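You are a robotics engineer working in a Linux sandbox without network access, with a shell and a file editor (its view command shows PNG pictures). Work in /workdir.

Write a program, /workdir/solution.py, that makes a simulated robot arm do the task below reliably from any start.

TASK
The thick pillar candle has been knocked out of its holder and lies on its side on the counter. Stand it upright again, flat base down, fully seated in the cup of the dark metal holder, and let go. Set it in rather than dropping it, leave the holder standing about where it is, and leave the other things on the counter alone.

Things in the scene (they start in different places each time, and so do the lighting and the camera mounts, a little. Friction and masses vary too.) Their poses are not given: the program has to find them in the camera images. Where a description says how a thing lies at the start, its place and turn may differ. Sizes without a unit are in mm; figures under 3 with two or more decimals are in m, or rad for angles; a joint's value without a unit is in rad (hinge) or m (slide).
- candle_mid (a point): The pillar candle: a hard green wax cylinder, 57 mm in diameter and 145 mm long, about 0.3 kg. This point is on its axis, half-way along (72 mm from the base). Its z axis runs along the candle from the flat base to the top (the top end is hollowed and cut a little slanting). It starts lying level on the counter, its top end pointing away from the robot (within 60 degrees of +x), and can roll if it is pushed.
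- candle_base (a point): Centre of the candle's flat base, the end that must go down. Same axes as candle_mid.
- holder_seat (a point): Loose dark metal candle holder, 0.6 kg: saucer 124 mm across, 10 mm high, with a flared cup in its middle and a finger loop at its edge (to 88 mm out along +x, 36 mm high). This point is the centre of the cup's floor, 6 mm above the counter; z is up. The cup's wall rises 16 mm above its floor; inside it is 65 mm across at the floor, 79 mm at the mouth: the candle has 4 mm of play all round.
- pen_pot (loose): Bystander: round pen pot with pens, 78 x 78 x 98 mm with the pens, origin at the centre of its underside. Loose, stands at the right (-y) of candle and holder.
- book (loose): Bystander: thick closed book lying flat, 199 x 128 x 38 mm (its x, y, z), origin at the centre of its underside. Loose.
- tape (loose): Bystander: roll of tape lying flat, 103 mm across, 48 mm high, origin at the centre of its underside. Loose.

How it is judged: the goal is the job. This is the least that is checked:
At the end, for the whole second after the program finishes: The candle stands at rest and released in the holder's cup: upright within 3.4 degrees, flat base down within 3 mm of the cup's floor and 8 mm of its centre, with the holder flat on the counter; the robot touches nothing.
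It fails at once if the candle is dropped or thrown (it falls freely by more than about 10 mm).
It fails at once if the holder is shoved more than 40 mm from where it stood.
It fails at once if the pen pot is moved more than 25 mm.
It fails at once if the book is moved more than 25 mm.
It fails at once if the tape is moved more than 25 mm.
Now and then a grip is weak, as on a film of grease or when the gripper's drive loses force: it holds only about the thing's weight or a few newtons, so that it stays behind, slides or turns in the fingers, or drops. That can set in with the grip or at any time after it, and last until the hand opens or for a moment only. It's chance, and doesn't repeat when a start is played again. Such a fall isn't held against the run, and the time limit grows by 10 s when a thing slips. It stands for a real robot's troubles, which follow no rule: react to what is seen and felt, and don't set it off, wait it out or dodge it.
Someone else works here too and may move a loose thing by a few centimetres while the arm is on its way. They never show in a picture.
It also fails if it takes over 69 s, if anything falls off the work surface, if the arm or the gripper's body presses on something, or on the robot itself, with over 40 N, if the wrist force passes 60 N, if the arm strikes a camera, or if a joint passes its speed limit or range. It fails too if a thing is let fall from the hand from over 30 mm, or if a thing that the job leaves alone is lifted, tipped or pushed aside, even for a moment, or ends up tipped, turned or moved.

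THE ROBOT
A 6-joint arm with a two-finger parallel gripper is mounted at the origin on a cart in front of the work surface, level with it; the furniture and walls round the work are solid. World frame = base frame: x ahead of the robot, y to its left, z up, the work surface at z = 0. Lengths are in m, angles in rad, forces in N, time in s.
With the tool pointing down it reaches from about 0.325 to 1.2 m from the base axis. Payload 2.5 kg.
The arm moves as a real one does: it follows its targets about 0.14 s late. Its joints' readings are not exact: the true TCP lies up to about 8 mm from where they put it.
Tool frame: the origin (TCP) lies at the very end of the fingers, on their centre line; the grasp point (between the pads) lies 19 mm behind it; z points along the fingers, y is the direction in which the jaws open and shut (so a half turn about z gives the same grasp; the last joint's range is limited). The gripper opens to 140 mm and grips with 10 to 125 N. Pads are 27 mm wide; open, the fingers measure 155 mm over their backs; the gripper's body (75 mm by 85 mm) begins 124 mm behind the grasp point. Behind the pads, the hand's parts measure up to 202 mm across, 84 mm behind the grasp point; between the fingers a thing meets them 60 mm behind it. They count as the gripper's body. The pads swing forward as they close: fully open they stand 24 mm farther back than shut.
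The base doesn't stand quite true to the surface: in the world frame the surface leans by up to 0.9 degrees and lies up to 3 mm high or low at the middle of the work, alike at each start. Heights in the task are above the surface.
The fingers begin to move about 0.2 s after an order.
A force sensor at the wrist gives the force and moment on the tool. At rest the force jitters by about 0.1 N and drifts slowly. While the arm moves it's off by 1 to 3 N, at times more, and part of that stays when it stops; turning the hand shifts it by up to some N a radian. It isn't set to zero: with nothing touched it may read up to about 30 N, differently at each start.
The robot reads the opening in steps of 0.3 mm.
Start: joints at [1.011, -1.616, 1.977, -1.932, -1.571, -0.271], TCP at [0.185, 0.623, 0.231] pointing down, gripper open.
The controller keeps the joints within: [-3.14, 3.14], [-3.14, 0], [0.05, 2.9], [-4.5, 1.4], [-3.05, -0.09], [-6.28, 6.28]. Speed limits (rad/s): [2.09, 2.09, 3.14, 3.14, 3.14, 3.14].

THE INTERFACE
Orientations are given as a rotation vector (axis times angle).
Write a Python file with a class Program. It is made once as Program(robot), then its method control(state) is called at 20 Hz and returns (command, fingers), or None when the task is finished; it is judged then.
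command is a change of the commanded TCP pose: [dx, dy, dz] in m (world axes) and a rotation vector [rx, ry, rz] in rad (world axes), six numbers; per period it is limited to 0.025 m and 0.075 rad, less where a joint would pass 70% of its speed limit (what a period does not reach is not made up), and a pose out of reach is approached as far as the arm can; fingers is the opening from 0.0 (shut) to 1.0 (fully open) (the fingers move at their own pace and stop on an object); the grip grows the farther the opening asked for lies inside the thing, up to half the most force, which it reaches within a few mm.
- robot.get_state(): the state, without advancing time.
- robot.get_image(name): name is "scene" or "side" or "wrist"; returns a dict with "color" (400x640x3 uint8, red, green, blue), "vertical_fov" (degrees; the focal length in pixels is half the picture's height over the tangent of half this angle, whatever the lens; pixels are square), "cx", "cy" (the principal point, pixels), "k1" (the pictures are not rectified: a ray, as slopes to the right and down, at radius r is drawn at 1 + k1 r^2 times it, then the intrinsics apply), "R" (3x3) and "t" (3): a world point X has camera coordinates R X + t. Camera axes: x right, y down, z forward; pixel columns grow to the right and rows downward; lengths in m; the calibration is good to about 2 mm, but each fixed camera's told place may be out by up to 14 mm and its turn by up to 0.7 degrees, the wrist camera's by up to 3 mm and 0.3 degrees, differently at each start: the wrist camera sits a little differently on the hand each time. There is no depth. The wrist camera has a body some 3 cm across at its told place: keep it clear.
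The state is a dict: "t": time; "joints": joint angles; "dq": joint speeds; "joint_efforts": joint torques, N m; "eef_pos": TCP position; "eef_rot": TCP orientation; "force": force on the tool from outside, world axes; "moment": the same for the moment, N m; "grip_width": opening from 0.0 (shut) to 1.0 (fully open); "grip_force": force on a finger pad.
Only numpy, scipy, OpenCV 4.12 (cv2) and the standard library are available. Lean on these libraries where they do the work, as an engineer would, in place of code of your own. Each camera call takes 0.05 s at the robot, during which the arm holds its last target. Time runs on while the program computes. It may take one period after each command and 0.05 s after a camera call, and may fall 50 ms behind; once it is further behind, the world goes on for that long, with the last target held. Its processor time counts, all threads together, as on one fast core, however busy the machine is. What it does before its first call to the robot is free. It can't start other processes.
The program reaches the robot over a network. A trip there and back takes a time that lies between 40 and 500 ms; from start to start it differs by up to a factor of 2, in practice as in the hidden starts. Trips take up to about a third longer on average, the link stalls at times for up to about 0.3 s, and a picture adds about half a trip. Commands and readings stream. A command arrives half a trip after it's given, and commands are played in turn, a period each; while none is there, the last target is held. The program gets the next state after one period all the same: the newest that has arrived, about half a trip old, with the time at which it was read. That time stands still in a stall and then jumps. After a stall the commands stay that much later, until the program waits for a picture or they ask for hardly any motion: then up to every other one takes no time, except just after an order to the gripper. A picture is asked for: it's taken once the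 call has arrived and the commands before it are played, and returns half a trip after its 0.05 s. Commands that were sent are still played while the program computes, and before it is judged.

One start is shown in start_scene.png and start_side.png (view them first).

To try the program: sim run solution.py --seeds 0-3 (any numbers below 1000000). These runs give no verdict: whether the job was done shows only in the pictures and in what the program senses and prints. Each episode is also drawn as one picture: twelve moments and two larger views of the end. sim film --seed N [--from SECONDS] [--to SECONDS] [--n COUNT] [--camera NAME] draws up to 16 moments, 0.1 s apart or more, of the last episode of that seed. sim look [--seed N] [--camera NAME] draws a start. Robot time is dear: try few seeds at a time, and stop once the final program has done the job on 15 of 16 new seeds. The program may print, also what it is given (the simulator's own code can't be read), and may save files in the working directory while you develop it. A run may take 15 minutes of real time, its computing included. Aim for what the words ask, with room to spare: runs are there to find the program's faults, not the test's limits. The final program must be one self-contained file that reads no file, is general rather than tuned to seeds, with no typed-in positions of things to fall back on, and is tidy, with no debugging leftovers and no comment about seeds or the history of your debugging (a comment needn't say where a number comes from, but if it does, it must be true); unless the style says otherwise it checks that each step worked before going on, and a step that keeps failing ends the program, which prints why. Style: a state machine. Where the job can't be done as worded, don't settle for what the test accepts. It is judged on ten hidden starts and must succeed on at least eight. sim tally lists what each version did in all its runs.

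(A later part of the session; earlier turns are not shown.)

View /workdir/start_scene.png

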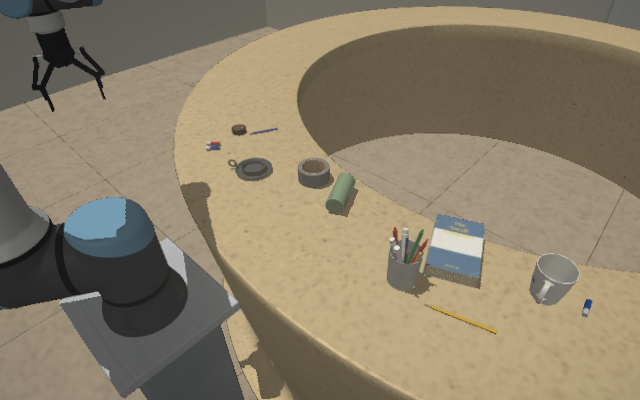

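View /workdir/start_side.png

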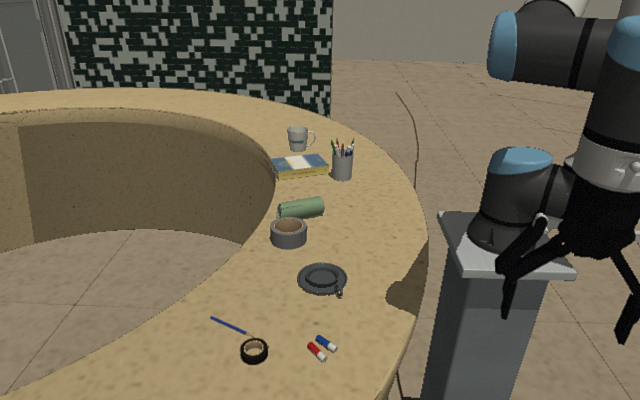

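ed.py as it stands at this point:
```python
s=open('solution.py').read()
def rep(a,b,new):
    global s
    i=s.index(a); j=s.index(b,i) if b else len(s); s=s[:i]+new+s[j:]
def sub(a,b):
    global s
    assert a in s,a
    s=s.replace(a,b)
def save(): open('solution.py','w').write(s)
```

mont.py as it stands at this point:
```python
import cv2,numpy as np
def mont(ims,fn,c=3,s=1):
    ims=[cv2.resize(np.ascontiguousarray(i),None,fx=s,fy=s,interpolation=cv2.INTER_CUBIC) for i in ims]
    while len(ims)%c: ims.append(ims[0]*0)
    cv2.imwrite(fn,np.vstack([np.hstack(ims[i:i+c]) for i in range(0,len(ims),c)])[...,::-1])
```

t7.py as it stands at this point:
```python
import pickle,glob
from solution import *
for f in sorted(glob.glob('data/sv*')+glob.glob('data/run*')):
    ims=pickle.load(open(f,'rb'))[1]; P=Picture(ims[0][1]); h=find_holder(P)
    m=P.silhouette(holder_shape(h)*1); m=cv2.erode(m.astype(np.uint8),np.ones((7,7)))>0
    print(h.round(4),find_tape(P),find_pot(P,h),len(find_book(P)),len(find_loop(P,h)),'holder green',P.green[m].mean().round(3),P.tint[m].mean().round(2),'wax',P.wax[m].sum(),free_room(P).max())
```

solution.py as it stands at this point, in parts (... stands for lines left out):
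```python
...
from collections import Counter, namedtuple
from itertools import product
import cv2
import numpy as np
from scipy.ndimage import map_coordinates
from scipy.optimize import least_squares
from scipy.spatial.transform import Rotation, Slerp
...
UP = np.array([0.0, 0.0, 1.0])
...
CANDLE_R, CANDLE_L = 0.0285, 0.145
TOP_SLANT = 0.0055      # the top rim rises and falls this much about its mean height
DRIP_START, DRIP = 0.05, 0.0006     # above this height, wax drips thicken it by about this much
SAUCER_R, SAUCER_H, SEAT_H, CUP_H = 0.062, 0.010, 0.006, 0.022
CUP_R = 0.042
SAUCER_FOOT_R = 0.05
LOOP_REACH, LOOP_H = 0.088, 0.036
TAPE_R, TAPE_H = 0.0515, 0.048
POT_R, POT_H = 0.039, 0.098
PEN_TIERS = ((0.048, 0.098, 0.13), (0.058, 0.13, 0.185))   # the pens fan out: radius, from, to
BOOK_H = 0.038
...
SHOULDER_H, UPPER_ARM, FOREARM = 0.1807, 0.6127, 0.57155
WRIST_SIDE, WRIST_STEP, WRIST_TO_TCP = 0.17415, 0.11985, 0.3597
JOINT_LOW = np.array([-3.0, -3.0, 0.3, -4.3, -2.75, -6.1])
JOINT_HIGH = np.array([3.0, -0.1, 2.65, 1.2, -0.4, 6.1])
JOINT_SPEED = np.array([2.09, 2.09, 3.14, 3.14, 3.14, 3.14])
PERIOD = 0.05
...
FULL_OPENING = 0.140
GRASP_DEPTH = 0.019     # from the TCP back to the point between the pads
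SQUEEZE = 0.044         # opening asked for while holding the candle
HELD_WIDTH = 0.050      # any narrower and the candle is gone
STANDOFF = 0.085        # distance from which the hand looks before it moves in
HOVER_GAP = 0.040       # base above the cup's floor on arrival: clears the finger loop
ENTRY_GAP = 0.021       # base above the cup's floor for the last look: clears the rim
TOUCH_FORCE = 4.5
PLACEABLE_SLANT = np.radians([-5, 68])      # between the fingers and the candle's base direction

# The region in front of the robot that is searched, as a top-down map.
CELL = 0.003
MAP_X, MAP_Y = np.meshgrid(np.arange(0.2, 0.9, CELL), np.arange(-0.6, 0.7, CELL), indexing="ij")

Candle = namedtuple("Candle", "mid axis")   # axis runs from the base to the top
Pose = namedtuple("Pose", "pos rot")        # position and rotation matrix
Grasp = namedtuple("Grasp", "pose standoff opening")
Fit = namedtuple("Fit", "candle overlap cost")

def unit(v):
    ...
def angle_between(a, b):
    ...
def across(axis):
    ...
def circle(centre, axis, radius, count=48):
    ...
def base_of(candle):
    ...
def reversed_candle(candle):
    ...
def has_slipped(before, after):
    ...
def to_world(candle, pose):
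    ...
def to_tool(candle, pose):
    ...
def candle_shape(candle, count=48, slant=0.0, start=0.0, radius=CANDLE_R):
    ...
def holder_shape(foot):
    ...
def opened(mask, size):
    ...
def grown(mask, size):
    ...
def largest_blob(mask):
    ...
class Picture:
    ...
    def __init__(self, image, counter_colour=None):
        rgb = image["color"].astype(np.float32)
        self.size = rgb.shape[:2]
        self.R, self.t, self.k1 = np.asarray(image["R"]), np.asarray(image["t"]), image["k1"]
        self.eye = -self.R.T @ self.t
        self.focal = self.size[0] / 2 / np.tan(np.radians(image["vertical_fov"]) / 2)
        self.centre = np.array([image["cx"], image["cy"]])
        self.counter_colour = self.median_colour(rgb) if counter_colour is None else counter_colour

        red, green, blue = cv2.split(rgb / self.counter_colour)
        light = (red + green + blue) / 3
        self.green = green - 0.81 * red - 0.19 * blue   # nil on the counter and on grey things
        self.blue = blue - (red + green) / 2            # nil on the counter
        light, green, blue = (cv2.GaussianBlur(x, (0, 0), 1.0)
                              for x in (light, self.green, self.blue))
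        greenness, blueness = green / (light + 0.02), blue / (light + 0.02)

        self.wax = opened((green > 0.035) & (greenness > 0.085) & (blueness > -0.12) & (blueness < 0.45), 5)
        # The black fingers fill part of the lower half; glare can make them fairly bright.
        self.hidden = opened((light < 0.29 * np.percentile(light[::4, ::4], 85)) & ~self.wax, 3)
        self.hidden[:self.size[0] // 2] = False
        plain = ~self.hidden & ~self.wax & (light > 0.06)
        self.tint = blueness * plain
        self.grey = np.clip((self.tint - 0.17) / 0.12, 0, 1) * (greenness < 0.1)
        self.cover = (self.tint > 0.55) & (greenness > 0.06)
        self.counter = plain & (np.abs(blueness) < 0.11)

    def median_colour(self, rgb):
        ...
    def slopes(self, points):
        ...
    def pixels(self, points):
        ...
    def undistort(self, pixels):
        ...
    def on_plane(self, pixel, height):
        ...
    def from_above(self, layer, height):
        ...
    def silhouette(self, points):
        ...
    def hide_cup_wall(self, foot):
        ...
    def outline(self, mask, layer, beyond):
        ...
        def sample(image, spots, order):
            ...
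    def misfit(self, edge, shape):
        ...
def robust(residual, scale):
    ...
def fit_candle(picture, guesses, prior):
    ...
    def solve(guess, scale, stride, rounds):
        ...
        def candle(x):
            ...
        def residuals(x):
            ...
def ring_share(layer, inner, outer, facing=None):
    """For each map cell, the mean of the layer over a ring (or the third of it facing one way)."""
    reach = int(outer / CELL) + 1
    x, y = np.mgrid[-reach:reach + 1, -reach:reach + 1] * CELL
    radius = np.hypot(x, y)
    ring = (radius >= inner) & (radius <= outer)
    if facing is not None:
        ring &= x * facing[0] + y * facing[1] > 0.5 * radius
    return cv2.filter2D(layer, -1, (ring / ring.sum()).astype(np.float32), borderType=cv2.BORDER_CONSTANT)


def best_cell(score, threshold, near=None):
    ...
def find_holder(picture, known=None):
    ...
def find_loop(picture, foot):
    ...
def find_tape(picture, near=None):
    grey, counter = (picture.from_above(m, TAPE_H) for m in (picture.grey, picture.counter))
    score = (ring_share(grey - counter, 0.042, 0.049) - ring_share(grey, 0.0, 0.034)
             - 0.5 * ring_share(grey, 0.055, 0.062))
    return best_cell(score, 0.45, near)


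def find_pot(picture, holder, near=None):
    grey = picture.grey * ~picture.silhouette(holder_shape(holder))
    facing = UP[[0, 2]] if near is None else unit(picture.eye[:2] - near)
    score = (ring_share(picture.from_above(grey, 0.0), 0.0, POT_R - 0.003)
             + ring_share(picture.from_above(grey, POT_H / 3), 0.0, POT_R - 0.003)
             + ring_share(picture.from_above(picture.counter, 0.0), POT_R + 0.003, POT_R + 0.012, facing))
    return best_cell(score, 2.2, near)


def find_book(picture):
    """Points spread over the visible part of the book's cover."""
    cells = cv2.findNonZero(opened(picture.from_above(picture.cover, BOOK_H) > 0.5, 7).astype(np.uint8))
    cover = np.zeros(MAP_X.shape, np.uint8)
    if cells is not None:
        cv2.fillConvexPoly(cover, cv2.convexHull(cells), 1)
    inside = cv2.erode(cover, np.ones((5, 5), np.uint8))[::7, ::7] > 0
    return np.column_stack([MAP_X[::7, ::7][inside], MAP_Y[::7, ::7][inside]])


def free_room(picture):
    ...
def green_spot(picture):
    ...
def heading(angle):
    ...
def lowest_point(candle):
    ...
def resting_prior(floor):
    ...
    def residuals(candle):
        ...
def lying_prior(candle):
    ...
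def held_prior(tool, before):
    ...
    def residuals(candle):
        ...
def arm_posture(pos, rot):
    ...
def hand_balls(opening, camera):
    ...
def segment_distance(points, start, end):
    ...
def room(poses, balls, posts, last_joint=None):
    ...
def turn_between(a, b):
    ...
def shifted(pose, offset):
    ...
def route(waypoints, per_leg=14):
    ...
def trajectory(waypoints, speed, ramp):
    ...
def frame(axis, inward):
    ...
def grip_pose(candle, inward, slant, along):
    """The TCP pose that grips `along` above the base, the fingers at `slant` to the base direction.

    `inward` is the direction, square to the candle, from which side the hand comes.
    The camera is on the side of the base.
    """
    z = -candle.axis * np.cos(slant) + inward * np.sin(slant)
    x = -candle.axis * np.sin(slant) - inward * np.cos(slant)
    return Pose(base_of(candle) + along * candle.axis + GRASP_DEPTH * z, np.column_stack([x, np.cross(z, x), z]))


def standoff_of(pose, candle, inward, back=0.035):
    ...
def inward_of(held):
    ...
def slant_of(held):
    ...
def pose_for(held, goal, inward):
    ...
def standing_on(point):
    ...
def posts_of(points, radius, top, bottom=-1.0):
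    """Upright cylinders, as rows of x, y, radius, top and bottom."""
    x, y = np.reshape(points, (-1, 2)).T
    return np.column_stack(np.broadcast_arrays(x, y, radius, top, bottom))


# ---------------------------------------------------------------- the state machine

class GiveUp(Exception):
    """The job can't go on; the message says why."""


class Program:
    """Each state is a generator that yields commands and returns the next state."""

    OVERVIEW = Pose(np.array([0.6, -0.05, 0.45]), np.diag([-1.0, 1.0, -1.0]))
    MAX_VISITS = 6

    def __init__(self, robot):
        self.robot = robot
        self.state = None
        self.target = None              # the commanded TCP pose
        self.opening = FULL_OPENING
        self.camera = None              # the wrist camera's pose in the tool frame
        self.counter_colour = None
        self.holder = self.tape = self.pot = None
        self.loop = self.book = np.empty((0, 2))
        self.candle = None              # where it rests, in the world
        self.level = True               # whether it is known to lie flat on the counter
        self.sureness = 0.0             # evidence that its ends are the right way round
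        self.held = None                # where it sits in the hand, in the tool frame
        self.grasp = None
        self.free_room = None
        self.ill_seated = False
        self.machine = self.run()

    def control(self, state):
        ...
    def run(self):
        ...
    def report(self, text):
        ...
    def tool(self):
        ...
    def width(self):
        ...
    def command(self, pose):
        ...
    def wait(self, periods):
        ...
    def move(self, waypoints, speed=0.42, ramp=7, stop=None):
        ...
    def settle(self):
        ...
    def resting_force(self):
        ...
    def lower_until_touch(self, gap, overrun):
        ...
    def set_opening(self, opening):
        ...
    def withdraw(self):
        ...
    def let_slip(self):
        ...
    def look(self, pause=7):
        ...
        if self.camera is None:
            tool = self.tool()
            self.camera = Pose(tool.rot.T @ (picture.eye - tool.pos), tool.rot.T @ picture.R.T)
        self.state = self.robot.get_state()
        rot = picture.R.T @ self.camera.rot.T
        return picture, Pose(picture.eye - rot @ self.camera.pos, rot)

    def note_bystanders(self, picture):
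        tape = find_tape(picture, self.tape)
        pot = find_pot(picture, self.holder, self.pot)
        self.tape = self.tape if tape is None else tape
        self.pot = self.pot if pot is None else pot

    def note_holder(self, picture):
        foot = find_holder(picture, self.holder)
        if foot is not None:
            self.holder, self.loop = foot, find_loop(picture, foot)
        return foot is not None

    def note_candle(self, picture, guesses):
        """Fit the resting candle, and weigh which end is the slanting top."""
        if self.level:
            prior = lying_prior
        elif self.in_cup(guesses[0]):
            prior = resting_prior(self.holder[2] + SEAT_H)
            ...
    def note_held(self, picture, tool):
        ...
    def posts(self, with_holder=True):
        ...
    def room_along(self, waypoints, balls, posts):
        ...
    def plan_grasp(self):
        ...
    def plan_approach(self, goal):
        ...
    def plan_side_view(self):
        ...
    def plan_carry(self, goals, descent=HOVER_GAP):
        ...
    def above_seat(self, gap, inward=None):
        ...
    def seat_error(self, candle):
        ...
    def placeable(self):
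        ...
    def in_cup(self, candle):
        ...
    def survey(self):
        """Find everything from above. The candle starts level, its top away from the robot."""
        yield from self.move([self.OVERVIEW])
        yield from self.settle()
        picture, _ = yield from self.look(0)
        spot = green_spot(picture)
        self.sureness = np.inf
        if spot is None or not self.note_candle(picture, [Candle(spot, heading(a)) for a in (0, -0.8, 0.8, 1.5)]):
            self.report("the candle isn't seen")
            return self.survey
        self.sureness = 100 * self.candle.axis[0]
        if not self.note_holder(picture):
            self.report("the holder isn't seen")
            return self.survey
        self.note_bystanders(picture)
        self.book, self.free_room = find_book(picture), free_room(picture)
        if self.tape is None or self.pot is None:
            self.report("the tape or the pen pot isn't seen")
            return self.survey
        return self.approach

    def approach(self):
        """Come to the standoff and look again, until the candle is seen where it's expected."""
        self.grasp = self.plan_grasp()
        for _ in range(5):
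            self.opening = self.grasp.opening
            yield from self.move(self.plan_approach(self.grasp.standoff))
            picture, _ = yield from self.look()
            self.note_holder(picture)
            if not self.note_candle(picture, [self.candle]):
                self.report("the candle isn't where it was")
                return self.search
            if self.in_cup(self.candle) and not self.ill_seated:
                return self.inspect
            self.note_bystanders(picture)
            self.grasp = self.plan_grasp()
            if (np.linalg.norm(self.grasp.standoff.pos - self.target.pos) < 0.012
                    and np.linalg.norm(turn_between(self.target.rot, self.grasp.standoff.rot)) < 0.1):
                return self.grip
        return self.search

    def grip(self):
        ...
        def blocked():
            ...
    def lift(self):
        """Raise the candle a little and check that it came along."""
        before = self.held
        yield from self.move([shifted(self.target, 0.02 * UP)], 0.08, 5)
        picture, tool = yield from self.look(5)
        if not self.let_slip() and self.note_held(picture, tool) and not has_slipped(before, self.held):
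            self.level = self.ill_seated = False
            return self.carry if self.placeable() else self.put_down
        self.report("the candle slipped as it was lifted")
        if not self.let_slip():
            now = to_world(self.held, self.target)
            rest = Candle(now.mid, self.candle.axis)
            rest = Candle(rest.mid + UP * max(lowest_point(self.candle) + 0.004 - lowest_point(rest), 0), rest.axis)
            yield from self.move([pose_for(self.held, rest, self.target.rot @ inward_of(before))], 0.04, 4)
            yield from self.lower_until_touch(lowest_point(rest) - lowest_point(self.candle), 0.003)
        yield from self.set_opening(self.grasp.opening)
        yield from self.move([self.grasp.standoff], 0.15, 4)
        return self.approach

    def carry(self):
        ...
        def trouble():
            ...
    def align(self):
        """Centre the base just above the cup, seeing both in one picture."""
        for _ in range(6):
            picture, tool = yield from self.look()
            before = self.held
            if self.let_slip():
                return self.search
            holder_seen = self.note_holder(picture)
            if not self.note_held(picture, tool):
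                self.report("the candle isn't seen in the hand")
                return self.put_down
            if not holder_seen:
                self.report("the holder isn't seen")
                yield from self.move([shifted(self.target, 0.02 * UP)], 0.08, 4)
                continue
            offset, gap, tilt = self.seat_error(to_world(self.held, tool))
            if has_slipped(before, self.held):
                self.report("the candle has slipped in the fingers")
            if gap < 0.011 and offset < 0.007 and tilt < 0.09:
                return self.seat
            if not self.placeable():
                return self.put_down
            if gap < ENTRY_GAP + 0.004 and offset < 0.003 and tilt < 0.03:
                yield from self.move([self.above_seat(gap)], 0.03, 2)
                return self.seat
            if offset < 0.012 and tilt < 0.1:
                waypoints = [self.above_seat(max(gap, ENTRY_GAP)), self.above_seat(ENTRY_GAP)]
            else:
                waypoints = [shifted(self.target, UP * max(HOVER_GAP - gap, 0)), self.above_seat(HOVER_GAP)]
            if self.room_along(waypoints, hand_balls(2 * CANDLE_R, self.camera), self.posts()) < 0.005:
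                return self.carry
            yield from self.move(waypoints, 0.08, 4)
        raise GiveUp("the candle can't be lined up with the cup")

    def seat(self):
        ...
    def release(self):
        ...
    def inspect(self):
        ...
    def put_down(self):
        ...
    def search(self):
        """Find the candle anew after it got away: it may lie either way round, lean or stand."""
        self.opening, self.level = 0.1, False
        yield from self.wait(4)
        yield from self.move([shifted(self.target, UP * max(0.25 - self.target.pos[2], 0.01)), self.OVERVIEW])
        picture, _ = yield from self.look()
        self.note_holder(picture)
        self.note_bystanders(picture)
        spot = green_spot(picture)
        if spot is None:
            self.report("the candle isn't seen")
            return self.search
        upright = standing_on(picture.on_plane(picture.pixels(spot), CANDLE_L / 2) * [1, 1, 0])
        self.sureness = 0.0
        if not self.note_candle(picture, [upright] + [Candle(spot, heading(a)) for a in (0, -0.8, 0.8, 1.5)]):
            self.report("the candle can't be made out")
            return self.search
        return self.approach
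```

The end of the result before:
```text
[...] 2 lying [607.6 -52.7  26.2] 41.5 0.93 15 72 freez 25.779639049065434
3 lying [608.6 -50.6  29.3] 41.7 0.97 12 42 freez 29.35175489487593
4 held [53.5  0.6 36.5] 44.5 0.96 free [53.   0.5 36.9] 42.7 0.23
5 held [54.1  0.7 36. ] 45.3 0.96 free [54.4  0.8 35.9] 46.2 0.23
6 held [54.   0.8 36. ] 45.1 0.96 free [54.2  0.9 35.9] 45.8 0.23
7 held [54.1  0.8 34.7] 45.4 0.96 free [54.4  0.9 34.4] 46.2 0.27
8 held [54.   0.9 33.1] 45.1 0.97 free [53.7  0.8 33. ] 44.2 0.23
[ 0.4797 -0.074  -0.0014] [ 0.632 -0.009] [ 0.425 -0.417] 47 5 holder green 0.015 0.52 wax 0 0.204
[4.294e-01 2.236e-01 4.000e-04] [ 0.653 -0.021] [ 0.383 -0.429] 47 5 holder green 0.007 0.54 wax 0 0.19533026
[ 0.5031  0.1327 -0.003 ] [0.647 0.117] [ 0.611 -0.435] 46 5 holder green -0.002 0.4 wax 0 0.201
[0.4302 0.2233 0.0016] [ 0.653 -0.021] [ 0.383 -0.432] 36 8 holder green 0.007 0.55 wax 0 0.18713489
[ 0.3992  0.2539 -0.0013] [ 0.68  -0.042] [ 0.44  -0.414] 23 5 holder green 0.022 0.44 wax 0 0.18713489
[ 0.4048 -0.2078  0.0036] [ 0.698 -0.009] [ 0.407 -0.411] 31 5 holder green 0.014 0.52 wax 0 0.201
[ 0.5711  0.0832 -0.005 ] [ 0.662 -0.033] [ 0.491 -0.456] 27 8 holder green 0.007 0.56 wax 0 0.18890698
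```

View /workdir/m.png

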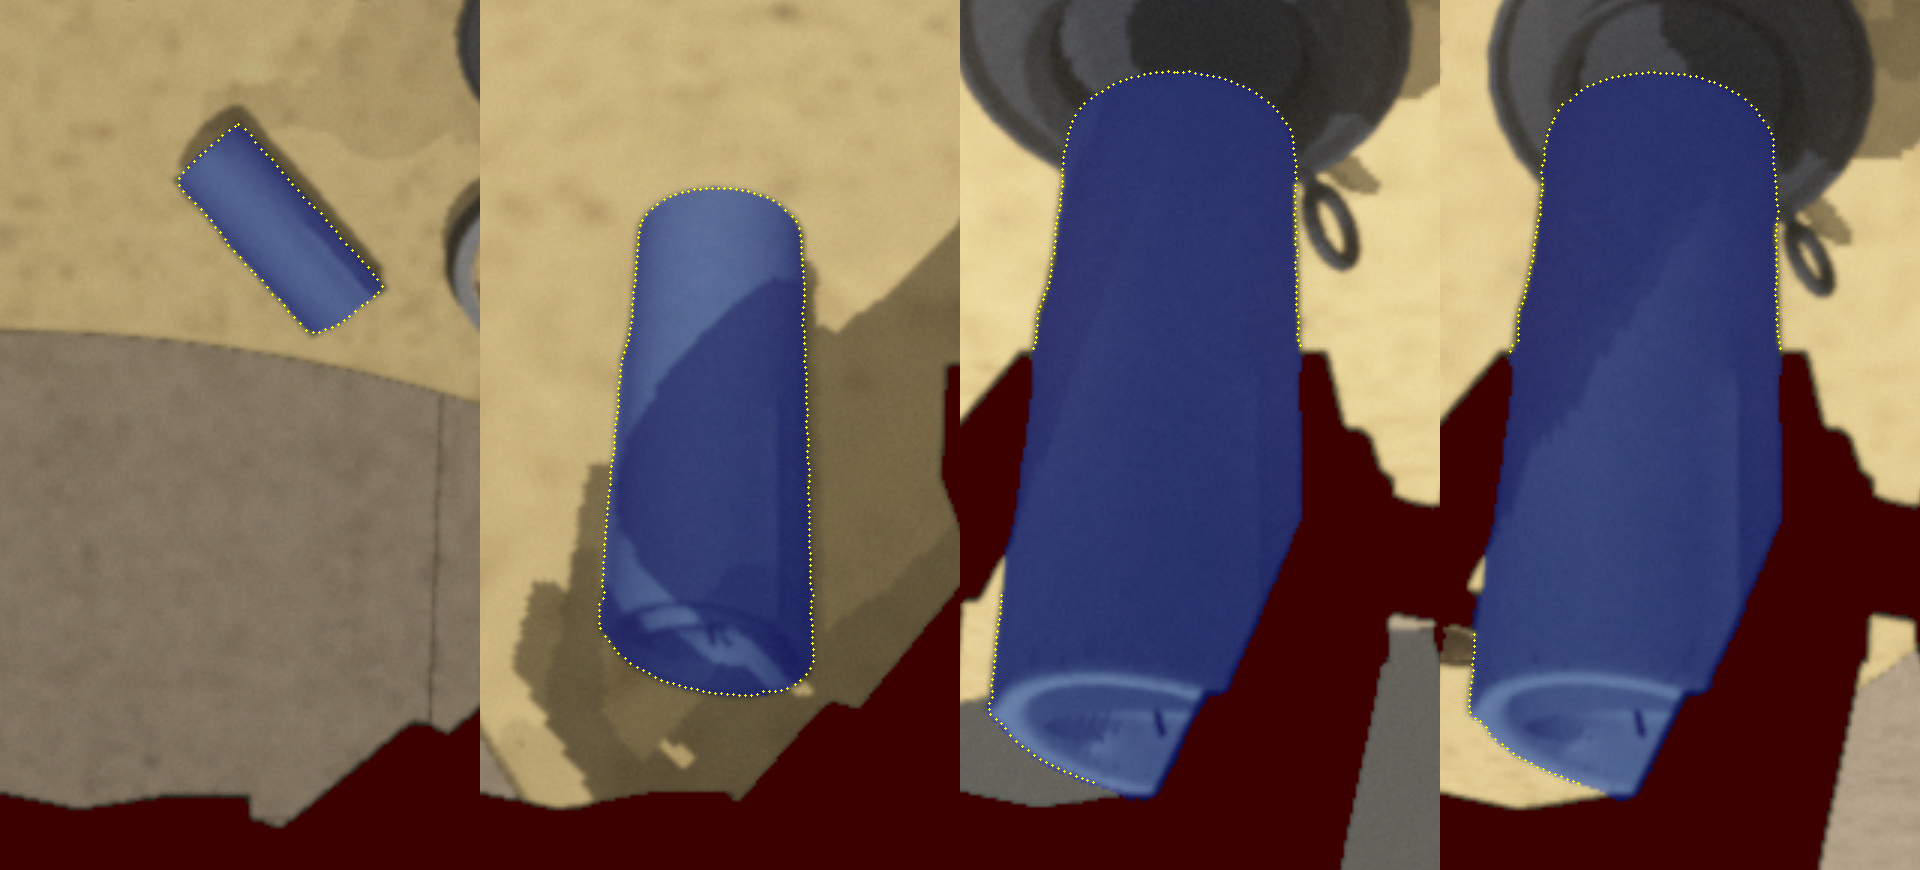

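```bash
cd /workdir; export OMP_NUM_THREADS=1; python3 - <<'E'
from ed import *
sub("(greenness > 0.085) & (blueness > -0.12) & (blueness < 0.45), 5)","(greenness > 0.085) & (greenness > 0.4 * blueness)\n                          & (blueness > -0.12), 5)")
sub("* (greenness < 0.1)","* (greenness < 0.12)")
rep("def find_pot","    facing =",'''def find_pot(picture, holder, book, near=None):
    """The middle of the pen pot, or None. The holder and the book's white band are grey too."""
    grey = picture.grey * ~picture.silhouette(holder_shape(holder))
    if len(book):
        grey *= ~grown(picture.silhouette(np.column_stack([book, np.full(len(book), BOOK_H)])), 9)
''')
sub("find_pot(picture, self.holder, self.pot)","find_pot(picture, self.holder, self.book, self.pot)")
sub('''        self.note_bystanders(picture)
        self.book, self.free_room = find_book(picture), free_room(picture)
''','''        self.book, self.free_room = find_book(picture), free_room(picture)
        self.note_bystanders(picture)
''')
save()
E
sed -i 's/find_pot(P,h)/find_pot(P,h,find_book(P))/' t7.py; python3 t7.py; python3 mkdev.py 1;  sim run dev.py --seeds 18,9,15,25
```

```text
[ 0.4797 -0.074  -0.0014] [ 0.632 -0.009] [ 0.425 -0.417] 47 5 holder green 0.015 0.52 wax 0 0.204
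[4.294e-01 2.236e-01 4.000e-04] [ 0.653 -0.021] [ 0.383 -0.429] 47 5 holder green 0.007 0.54 wax 0 0.19533026
[ 0.5031  0.1327 -0.003 ] [0.647 0.117] None 46 5 holder green -0.002 0.4 wax 0 0.201
[0.4302 0.2233 0.0016] [ 0.653 -0.021] [ 0.383 -0.432] 36 8 holder green 0.007 0.55 wax 0 0.18713489
[ 0.3992  0.2539 -0.0013] [ 0.68  -0.042] [ 0.44  -0.414] 23 5 holder green 0.022 0.44 wax 0 0.18713489
[ 0.4048 -0.2078  0.0036] [ 0.698 -0.009] [ 0.407 -0.411] 31 5 holder green 0.014 0.52 wax 0 0.201
[ 0.5711  0.0832 -0.005 ] [ 0.662 -0.033] [ 0.491 -0.456] 27 8 holder green 0.007 0.56 wax 0 0.18890698
seed 18: ran (25.3 s, 1.25 s of it while the program computed)
  peaks (forces smoothed over 0.04 s; joint_speed as a share of its limit): {'wrist_N': 12.76, 'joint_speed': 0.56}; upsets: ['candle was moved 35 mm at 4.7 s']
  printed:
    data/run_1799218697646543.pkl
    [  0.0 s] survey
       candle True ([438.7, -300.6, 26.0], [0.622, -0.783, 0.0], inf)
       holder [4.294e+02 2.236e+02 4.000e-01]
    [  3.0 s] approach
       holder [424.  230.6  -0.5]
       candle True ([465.4, -275.9, 26.6], [0.624, -0.781, 0.0], 62.2)
       holder [425.6 227.7  -1.2]
       candle True ([465.8, -276.8, 25.1], [0.627, -0.779, 0.001], 62.2)
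    [  7.1 s] grip
       candle True ([466.5, -277.9, 27.9], [0.625, -0.78, 0.0], 62.2)
    [  9.8 s] lift
       held True [54.6 -0.1 31.9] 45.1 0.001 world base [ 421.2 -221.3   47.4]
    [ 10.8 s] carry
    [ 13.6 s] align
       holder [431.8 225.3   8.2]
       held True [54.7  0.1 31.3] 45.2 -0.004 world base [425.3 228.2  44.7]
       holder [431.7 225.4   8.3]
       held True [54.9  0.2 30.6] 45.6 -0.004 world base [431.3 225.8  35.3]
    [ 15.6 s] seat
    [ 19.3 s] support felt 0.1 mm above the height expected
    [ 19.3 s] release
    [ 20.9 s] inspect
       holder [431.9 225.3   8.3]
       candle True ([430.8, 224.3, 85.6], [-0.01, -0.0, 1.0], inf)
       holder [428.1 222.6   6.1]
       candle True ([430.1, 224.7, 84.7], [-0.001, -0.023, 1.0], inf)
    [ 23.8 s] the candle stands 1.6 mm off the cup's centre, tilted 1.3 degrees
    [ 23.8 s] done: the candle stands in the holder
seed 9: ran (9.02 s, 1.07 s of it while the program computed)
  peaks (forces smoothed over 0.04 s; joint_speed as a share of its limit): {'wrist_N': 2.48, 'joint_speed': 0.54}
  printed:
    data/run_1799218697619190.pkl
    [  0.0 s] survey
       candle True ([628.1, -41.8, 26.6], [0.752, 0.659, 0.0], inf)
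       holder [503.1 132.7  -3. ]
    [  3.1 s] the tape or the pen pot isn't seen
    [  3.1 s] survey
       candle True ([628.1, -41.9, 26.7], [0.753, 0.658, 0.0], inf)
       holder [503.1 132.8  -3.2]
    [  4.0 s] the tape or the pen pot isn't seen
    [  4.0 s] survey
       candle True ([628.2, -42.0, 26.5], [0.751, 0.661, -0.0], inf)
       holder [503.1 132.9  -3.8]
    [  4.8 s] the tape or the pen pot isn't seen
    [  4.8 s] survey
       candle True ([628.2, -42.2, 26.5], [0.75, 0.662, 0.0], inf)
       holder [502.9 133.   -3.9]
    [  5.7 s] the tape or the pen pot isn't seen
    [  5.7 s] survey
       candle True ([628.1, -41.8, 26.6], [0.753, 0.658, 0.0], inf)
       holder [503.2 132.8  -3.4]
    [  6.6 s] the tape or the pen pot isn't seen
    [  6.6 s] survey
       candle True ([628.0, -41.9, 26.5], [0.754, 0.657, 0.0], inf)
       holder [503.4 132.4  -1.5]
    [  7.5 s] the tape or the pen pot isn't seen
    [  7.5 s] giving up: step 'survey' keeps failing
seed 15: ran (22.77 s, 0.92 s of it while the program computed)
  peaks (forces smoothed over 0.04 s; joint_speed as a share of its limit): {'wrist_N': 10.92, 'joint_speed': 0.54}
  printed:
    data/run_1799218698069967.pkl
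    [  0.0 s] survey
       candle True ([581.9, 85.5, 26.7], [0.563, -0.826, 0.0], inf)
       holder [ 504.8 -305.2   -5.8]
    [  3.0 s] approach
       candle True ([574.9, 89.5, 25.1], [0.572, -0.82, 0.002], 56.3)
    [  5.1 s] grip
       candle True ([572.9, 86.9, 29.0], [0.565, -0.825, 0.001], 56.3)
    [  7.7 s] lift
       held True [55.5 -2.6 31.4] 44.5 -0.007 world base [531.9 146.6  48.3]
    [  8.8 s] carry
    [ 11.2 s] align
       holder [ 499.9 -296.4    4.4]
       held True [56.  -2.7 31.3] 44.7 -0.006 world base [ 504.5 -304.5   39.4]
       holder [ 500.1 -296.3    4.4]
       held True [56.  -2.6 30.4] 44.9 -0.008 world base [ 499.8 -295.5   31.5]
    [ 13.2 s] seat
    [ 16.8 s] support felt -0.1 mm above the height expected
    [ 16.8 s] release
    [ 18.4 s] inspect
       holder [ 500.4 -296.2    5.4]
       candle True ([499.9, -296.2, 83.0], [-0.006, 0.004, 1.0], inf)
       holder [ 499.5 -292.3    3.7]
       candle True ([499.6, -292.0, 81.0], [-0.003, -0.013, 1.0], inf)
    [ 21.3 s] the candle stands 1.2 mm off the cup's centre, tilted 0.9 degrees
    [ 21.3 s] done: the candle stands in the holder
seed 25: ran (22.23 s, 0.88 s of it while the program computed)
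  peaks (forces smoothed over 0.04 s; joint_speed as a share of its limit): {'wrist_N': 14.52, 'joint_speed': 0.54}
  printed:
    data/run_1799218697587051.pkl
    [  0.0 s] survey
       candle True ([542.4, 118.5, 26.8], [0.833, -0.553, 0.0], inf)
       holder [ 403.2 -208.1    1.2]
    [  2.9 s] approach
       candle True ([539.1, 121.9, 25.2], [0.838, -0.546, 0.001], 83.3)
    [  5.0 s] grip
       candle True ([539.8, 118.2, 30.1], [0.84, -0.543, 0.001], 83.3)
    [  7.6 s] lift
       held True [51.3 -3.3 33. ] 44.6 0.007 world base [479.  157.3  44.5]
    [  8.6 s] carry
    [ 11.0 s] align
       holder [ 401.6 -200.7    5.6]
       held True [51.7 -3.1 33.6] 44.7 0.007 world base [ 403.2 -208.2   46.2]
       holder [ 401.8 -200.6    5.7]
       held True [51.8 -3.  32.4] 45.0 0.006 world base [ 402.  -199.9   33.1]
    [ 12.9 s] seat
    [ 16.4 s] support felt 0.3 mm above the height expected
    [ 16.4 s] release
    [ 18.0 s] inspect
       holder [ 402.  -200.6    4.8]
       candle True ([401.0, -200.5, 82.2], [-0.008, 0.003, 1.0], inf)
       holder [ 401.3 -197.3    3. ]
       candle True ([402.6, -197.1, 81.0], [-0.009, -0.005, 1.0], inf)
    [ 20.8 s] the candle stands 1.2 mm off the cup's centre, tilted 0.8 degrees
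    [ 20.8 s] done: the candle stands in the holder
seed 9 drawn, picture: /workdir/pics/film_13_9.png
seed 15 drawn, picture: /workdir/pics/film_13_15.png
seed 18 drawn, picture: /workdir/pics/film_13_18.png
seed 25 drawn, picture: /workdir/pics/film_13_25.png
4 run
```

```bash
cd /workdir; python3 - <<'E'
import pickle;from mont import *
from solution import *
ims=pickle.load(open('data/run_1799218132256.pkl','rb'))[1];P=Picture(ims[0][1])
c=lambda x:cv2.applyColorMap(np.clip(x*255,0,255).astype(np.uint8),cv2.COLORMAP_TURBO)[:230,:320,::-1]
mont([ims[0][1]['color'][:230,:320],c(P.tint),c(P.grey),c(P.counter)],'m2.png',2,2.5)
E
```

View /workdir/m2.png

View /workdir/pics/film_13_18.png

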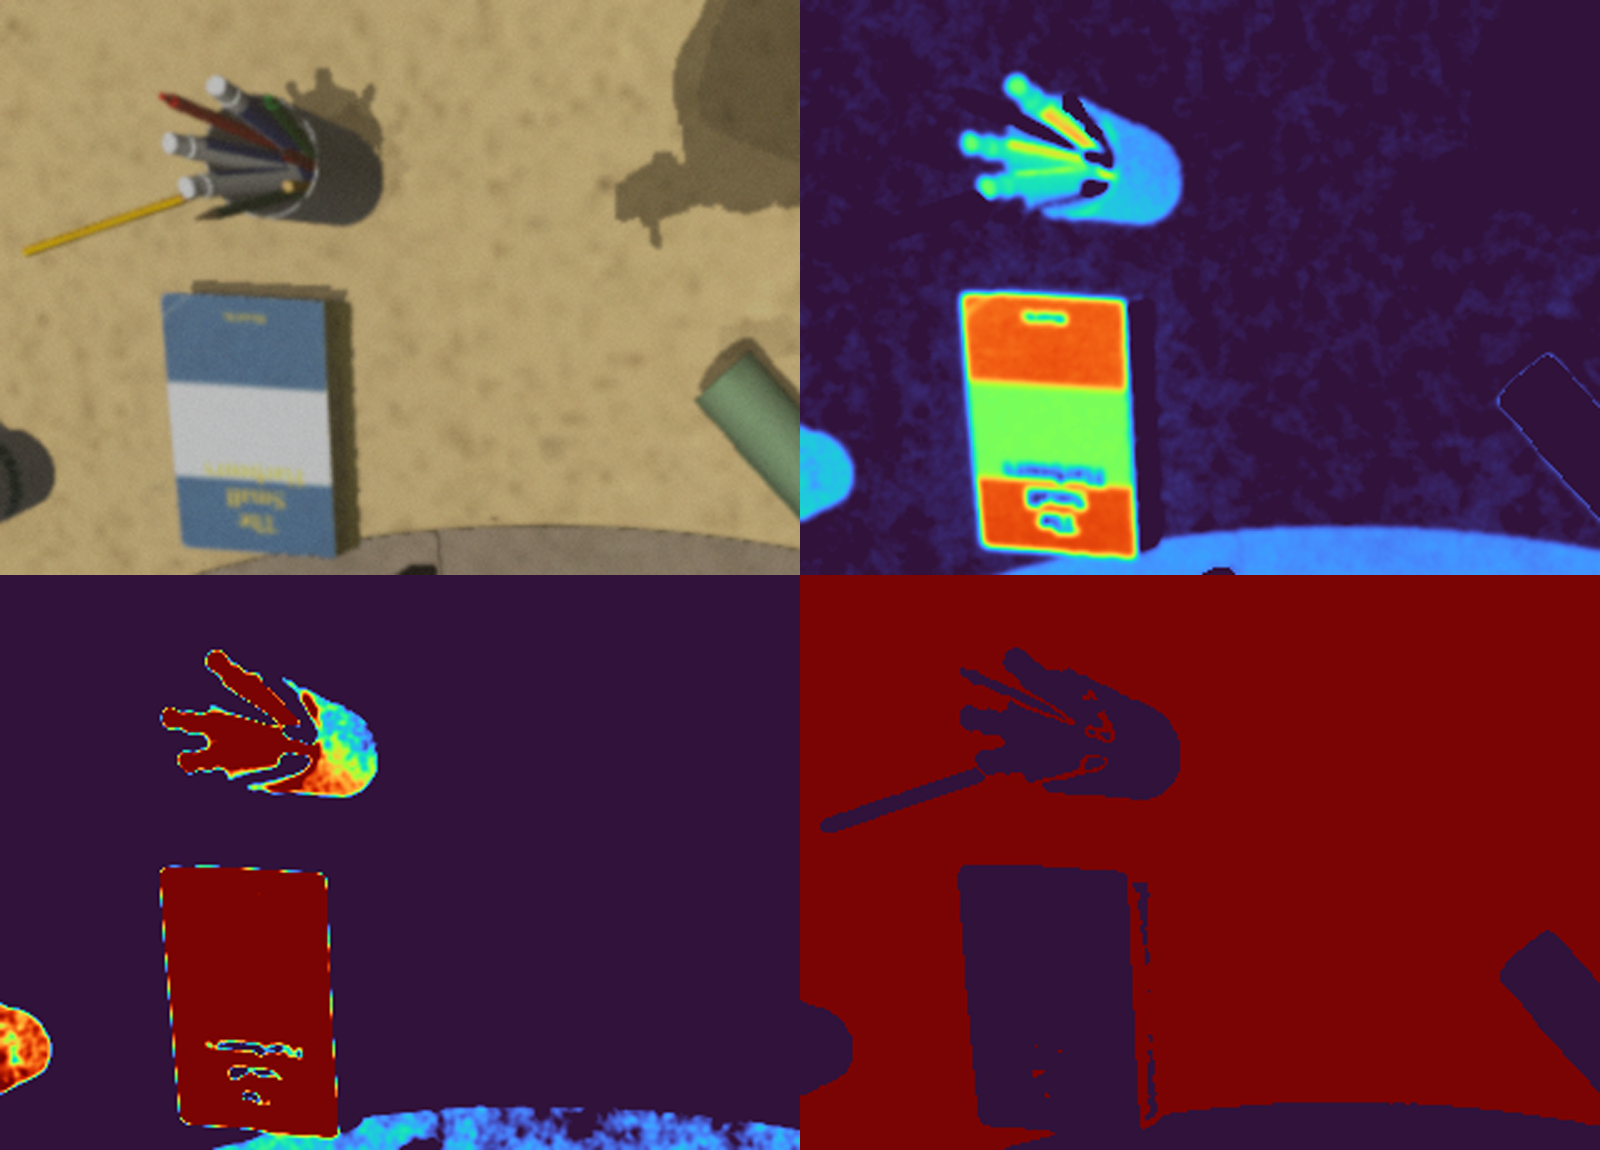

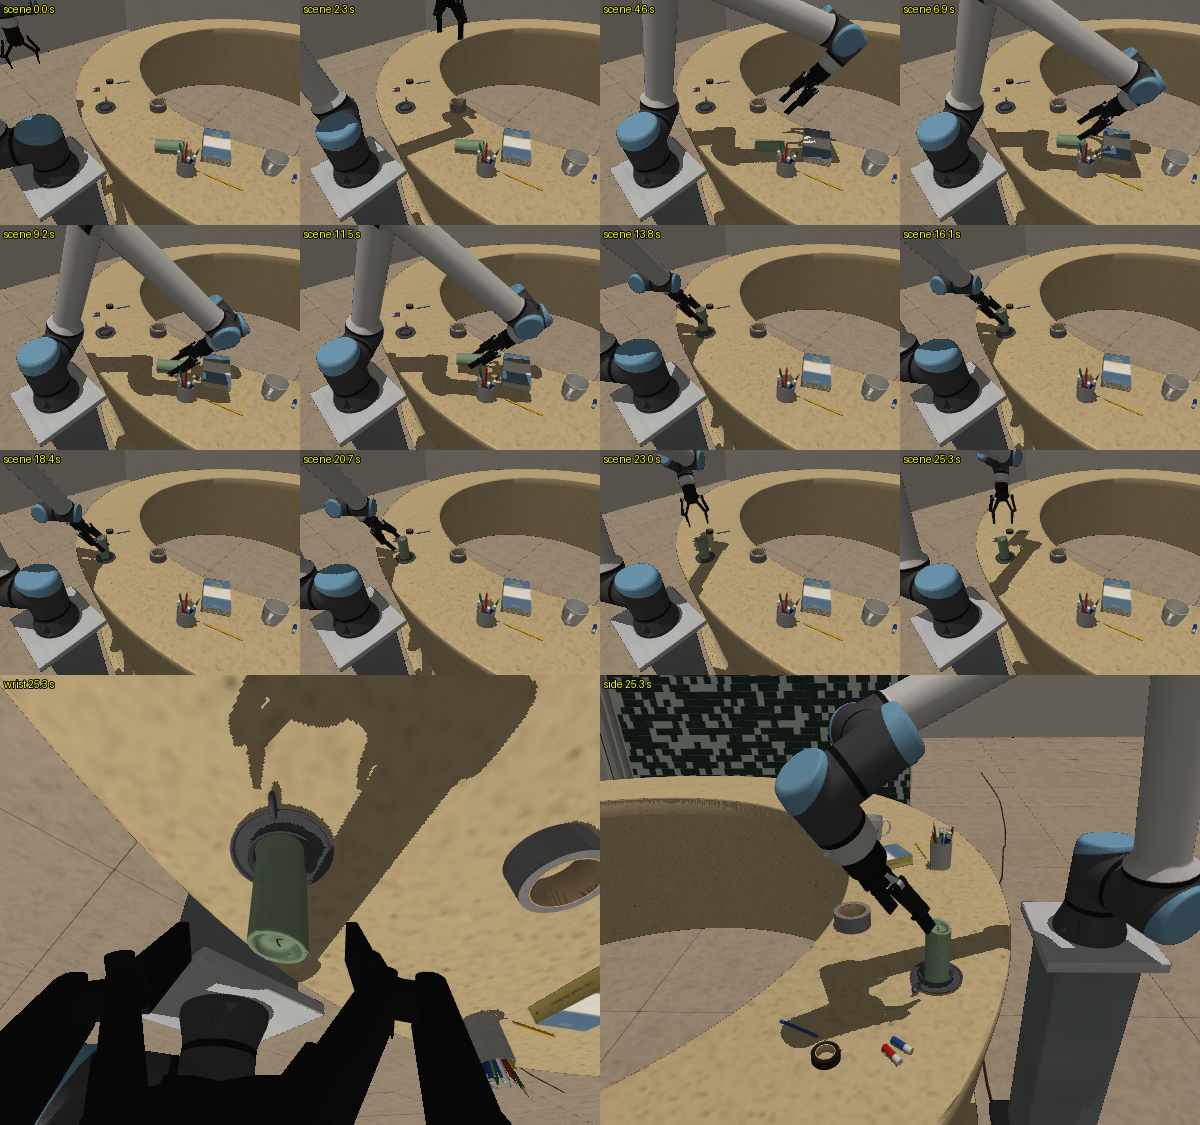

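```bash
cd /workdir; export OMP_NUM_THREADS=1; python3 - <<'E'
from ed import *
rep("def find_pot","def find_book",'''def find_pot(picture, others, near=None):
    """The middle of the pen pot, or None: a round foot that belongs to none of the other shapes."""
    thing = ~(picture.counter | picture.wax | picture.hidden)
    for shape in others:
        thing &= ~grown(picture.silhouette(shape), 7)
    facing = heading(np.pi / 2) if near is None else unit(picture.eye[:2] - near)
    score = (ring_share(picture.from_above(thing, 0.0), 0.0, POT_R - 0.002)
             + 0.5 * ring_share(picture.from_above(thing, POT_H / 2), 0.0, POT_R - 0.002)
             + ring_share(picture.from_above(picture.counter, 0.0), POT_R + 0.003, POT_R + 0.012, facing))
    return best_cell(score, 2.1, near)


''')
sub("> 0.5 * radius","> 0"); sub("the third of it facing","the half of it facing")
sub("np.arange(-0.6, 0.7, CELL)","np.arange(-0.57, 0.7, CELL)")
rep("    def note_bystanders","    def note_holder",'''    def note_bystanders(self, picture):
        """Update the tape and the pen pot, where the picture shows them."""
        tape = find_tape(picture, self.tape)
        self.tape = self.tape if tape is None else tape
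        others = [holder_shape(self.holder)]
        if self.tape is not None:
            others.append(np.vstack([circle(np.append(self.tape, z), UP, TAPE_R) for z in (0, TAPE_H)]))
        if len(self.book):
            others.append(np.vstack([np.insert(self.book, 2, z, axis=1) for z in (0, BOOK_H)]))
        pot = find_pot(picture, others, self.pot)
        self.pot = self.pot if pot is None else pot

''')
sub("return Pose(base_of(candle) + along * candle.axis + GRASP_DEPTH * z,","return Pose(base_of(candle) + along * candle.axis + GRASP_DEPTH * z - 0.003 * inward,\n               ")
sub("    MAX_VISITS = 6\n","    OVERVIEW_SHIFTS = np.array([[0, 0, 0], [-0.04, -0.12, 0.04], [0, 0.25, 0.04]])     # tried in turn\n    MAX_VISITS = 6\n")
sub("        self.ill_seated = False\n        self.machine","        self.ill_seated = False\n        self.failed_looks = 0\n        self.machine")
sub('''        yield from self.move([self.OVERVIEW])
''','''        yield from self.move([self.overview()])
''')
sub("0.01)), self.OVERVIEW])","0.01)), self.overview()])")
for a in ("the candle isn't seen","the holder isn't seen","the tape or the pen pot isn't seen"):
    sub(f'''            self.report("{a}")
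            return self.survey''',f'''            return self.look_again(self.survey, "{a}")''')
for a in ("the candle isn't seen","the candle can't be made out"):
    sub(f'''            self.report("{a}")
            return self.search''',f'''            return self.look_again(self.search, "{a}")''')
sub('''    def note_bystanders''','''    def overview(self):
        return shifted(self.OVERVIEW, self.OVERVIEW_SHIFTS[self.failed_looks % len(self.OVERVIEW_SHIFTS)])

    def look_again(self, step, reason):
        self.report(reason)
        self.failed_looks += 1
        return step

    def note_bystanders''')
save()
E
cat > t7.py <<'E'
import pickle,glob
import solution
from solution import *
bc=solution.best_cell
def b2(s,t,n=None):
    r=bc(s,t,n); print(f'{s.max():.2f}/{t}',end=' '); return r
solution.best_cell=b2
for f in sorted(glob.glob('data/sv*')+glob.glob('data/run*')):
    ims=pickle.load(open(f,'rb'))[1]; P=Picture(ims[0][1]); p=Program(None); p.note_holder(P); p.book=find_book(P); p.note_bystanders(P)
    print(p.holder.round(3),p.tape,p.pot,len(p.book),end=' | ')
    solution.best_cell=bc; a,b=p.tape,p.pot
    p.note_bystanders(Picture(ims[1][1],P.counter_colour)) if ims[1][0]=='wrist' else 0; print((p.tape-a).round(3),(p.pot-b).round(3)); solution.best_cell=b2
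E
python3 t7.py
```

```text
1.98/1.0 0.98/0.45 2.45/2.1 [ 0.48  -0.074 -0.001] [ 0.632 -0.009] [ 0.425 -0.417] 48 | [0.003 0.003] [0. 0.]
1.95/1.0 0.99/0.45 2.45/2.1 [0.429 0.224 0.   ] [ 0.653 -0.021] [ 0.383 -0.429] 45 | 
Traceback (most recent call last):
  File "/workdir/t7.py", line 12, in <module>
    p.note_bystanders(Picture(ims[1][1],P.counter_colour)) if ims[1][0]=='wrist' else 0; print((p.tape-a).round(3),(p.pot-b).round(3)); solution.best_cell=b2
                                                              ~~~^^^
IndexError: list index out of range
```

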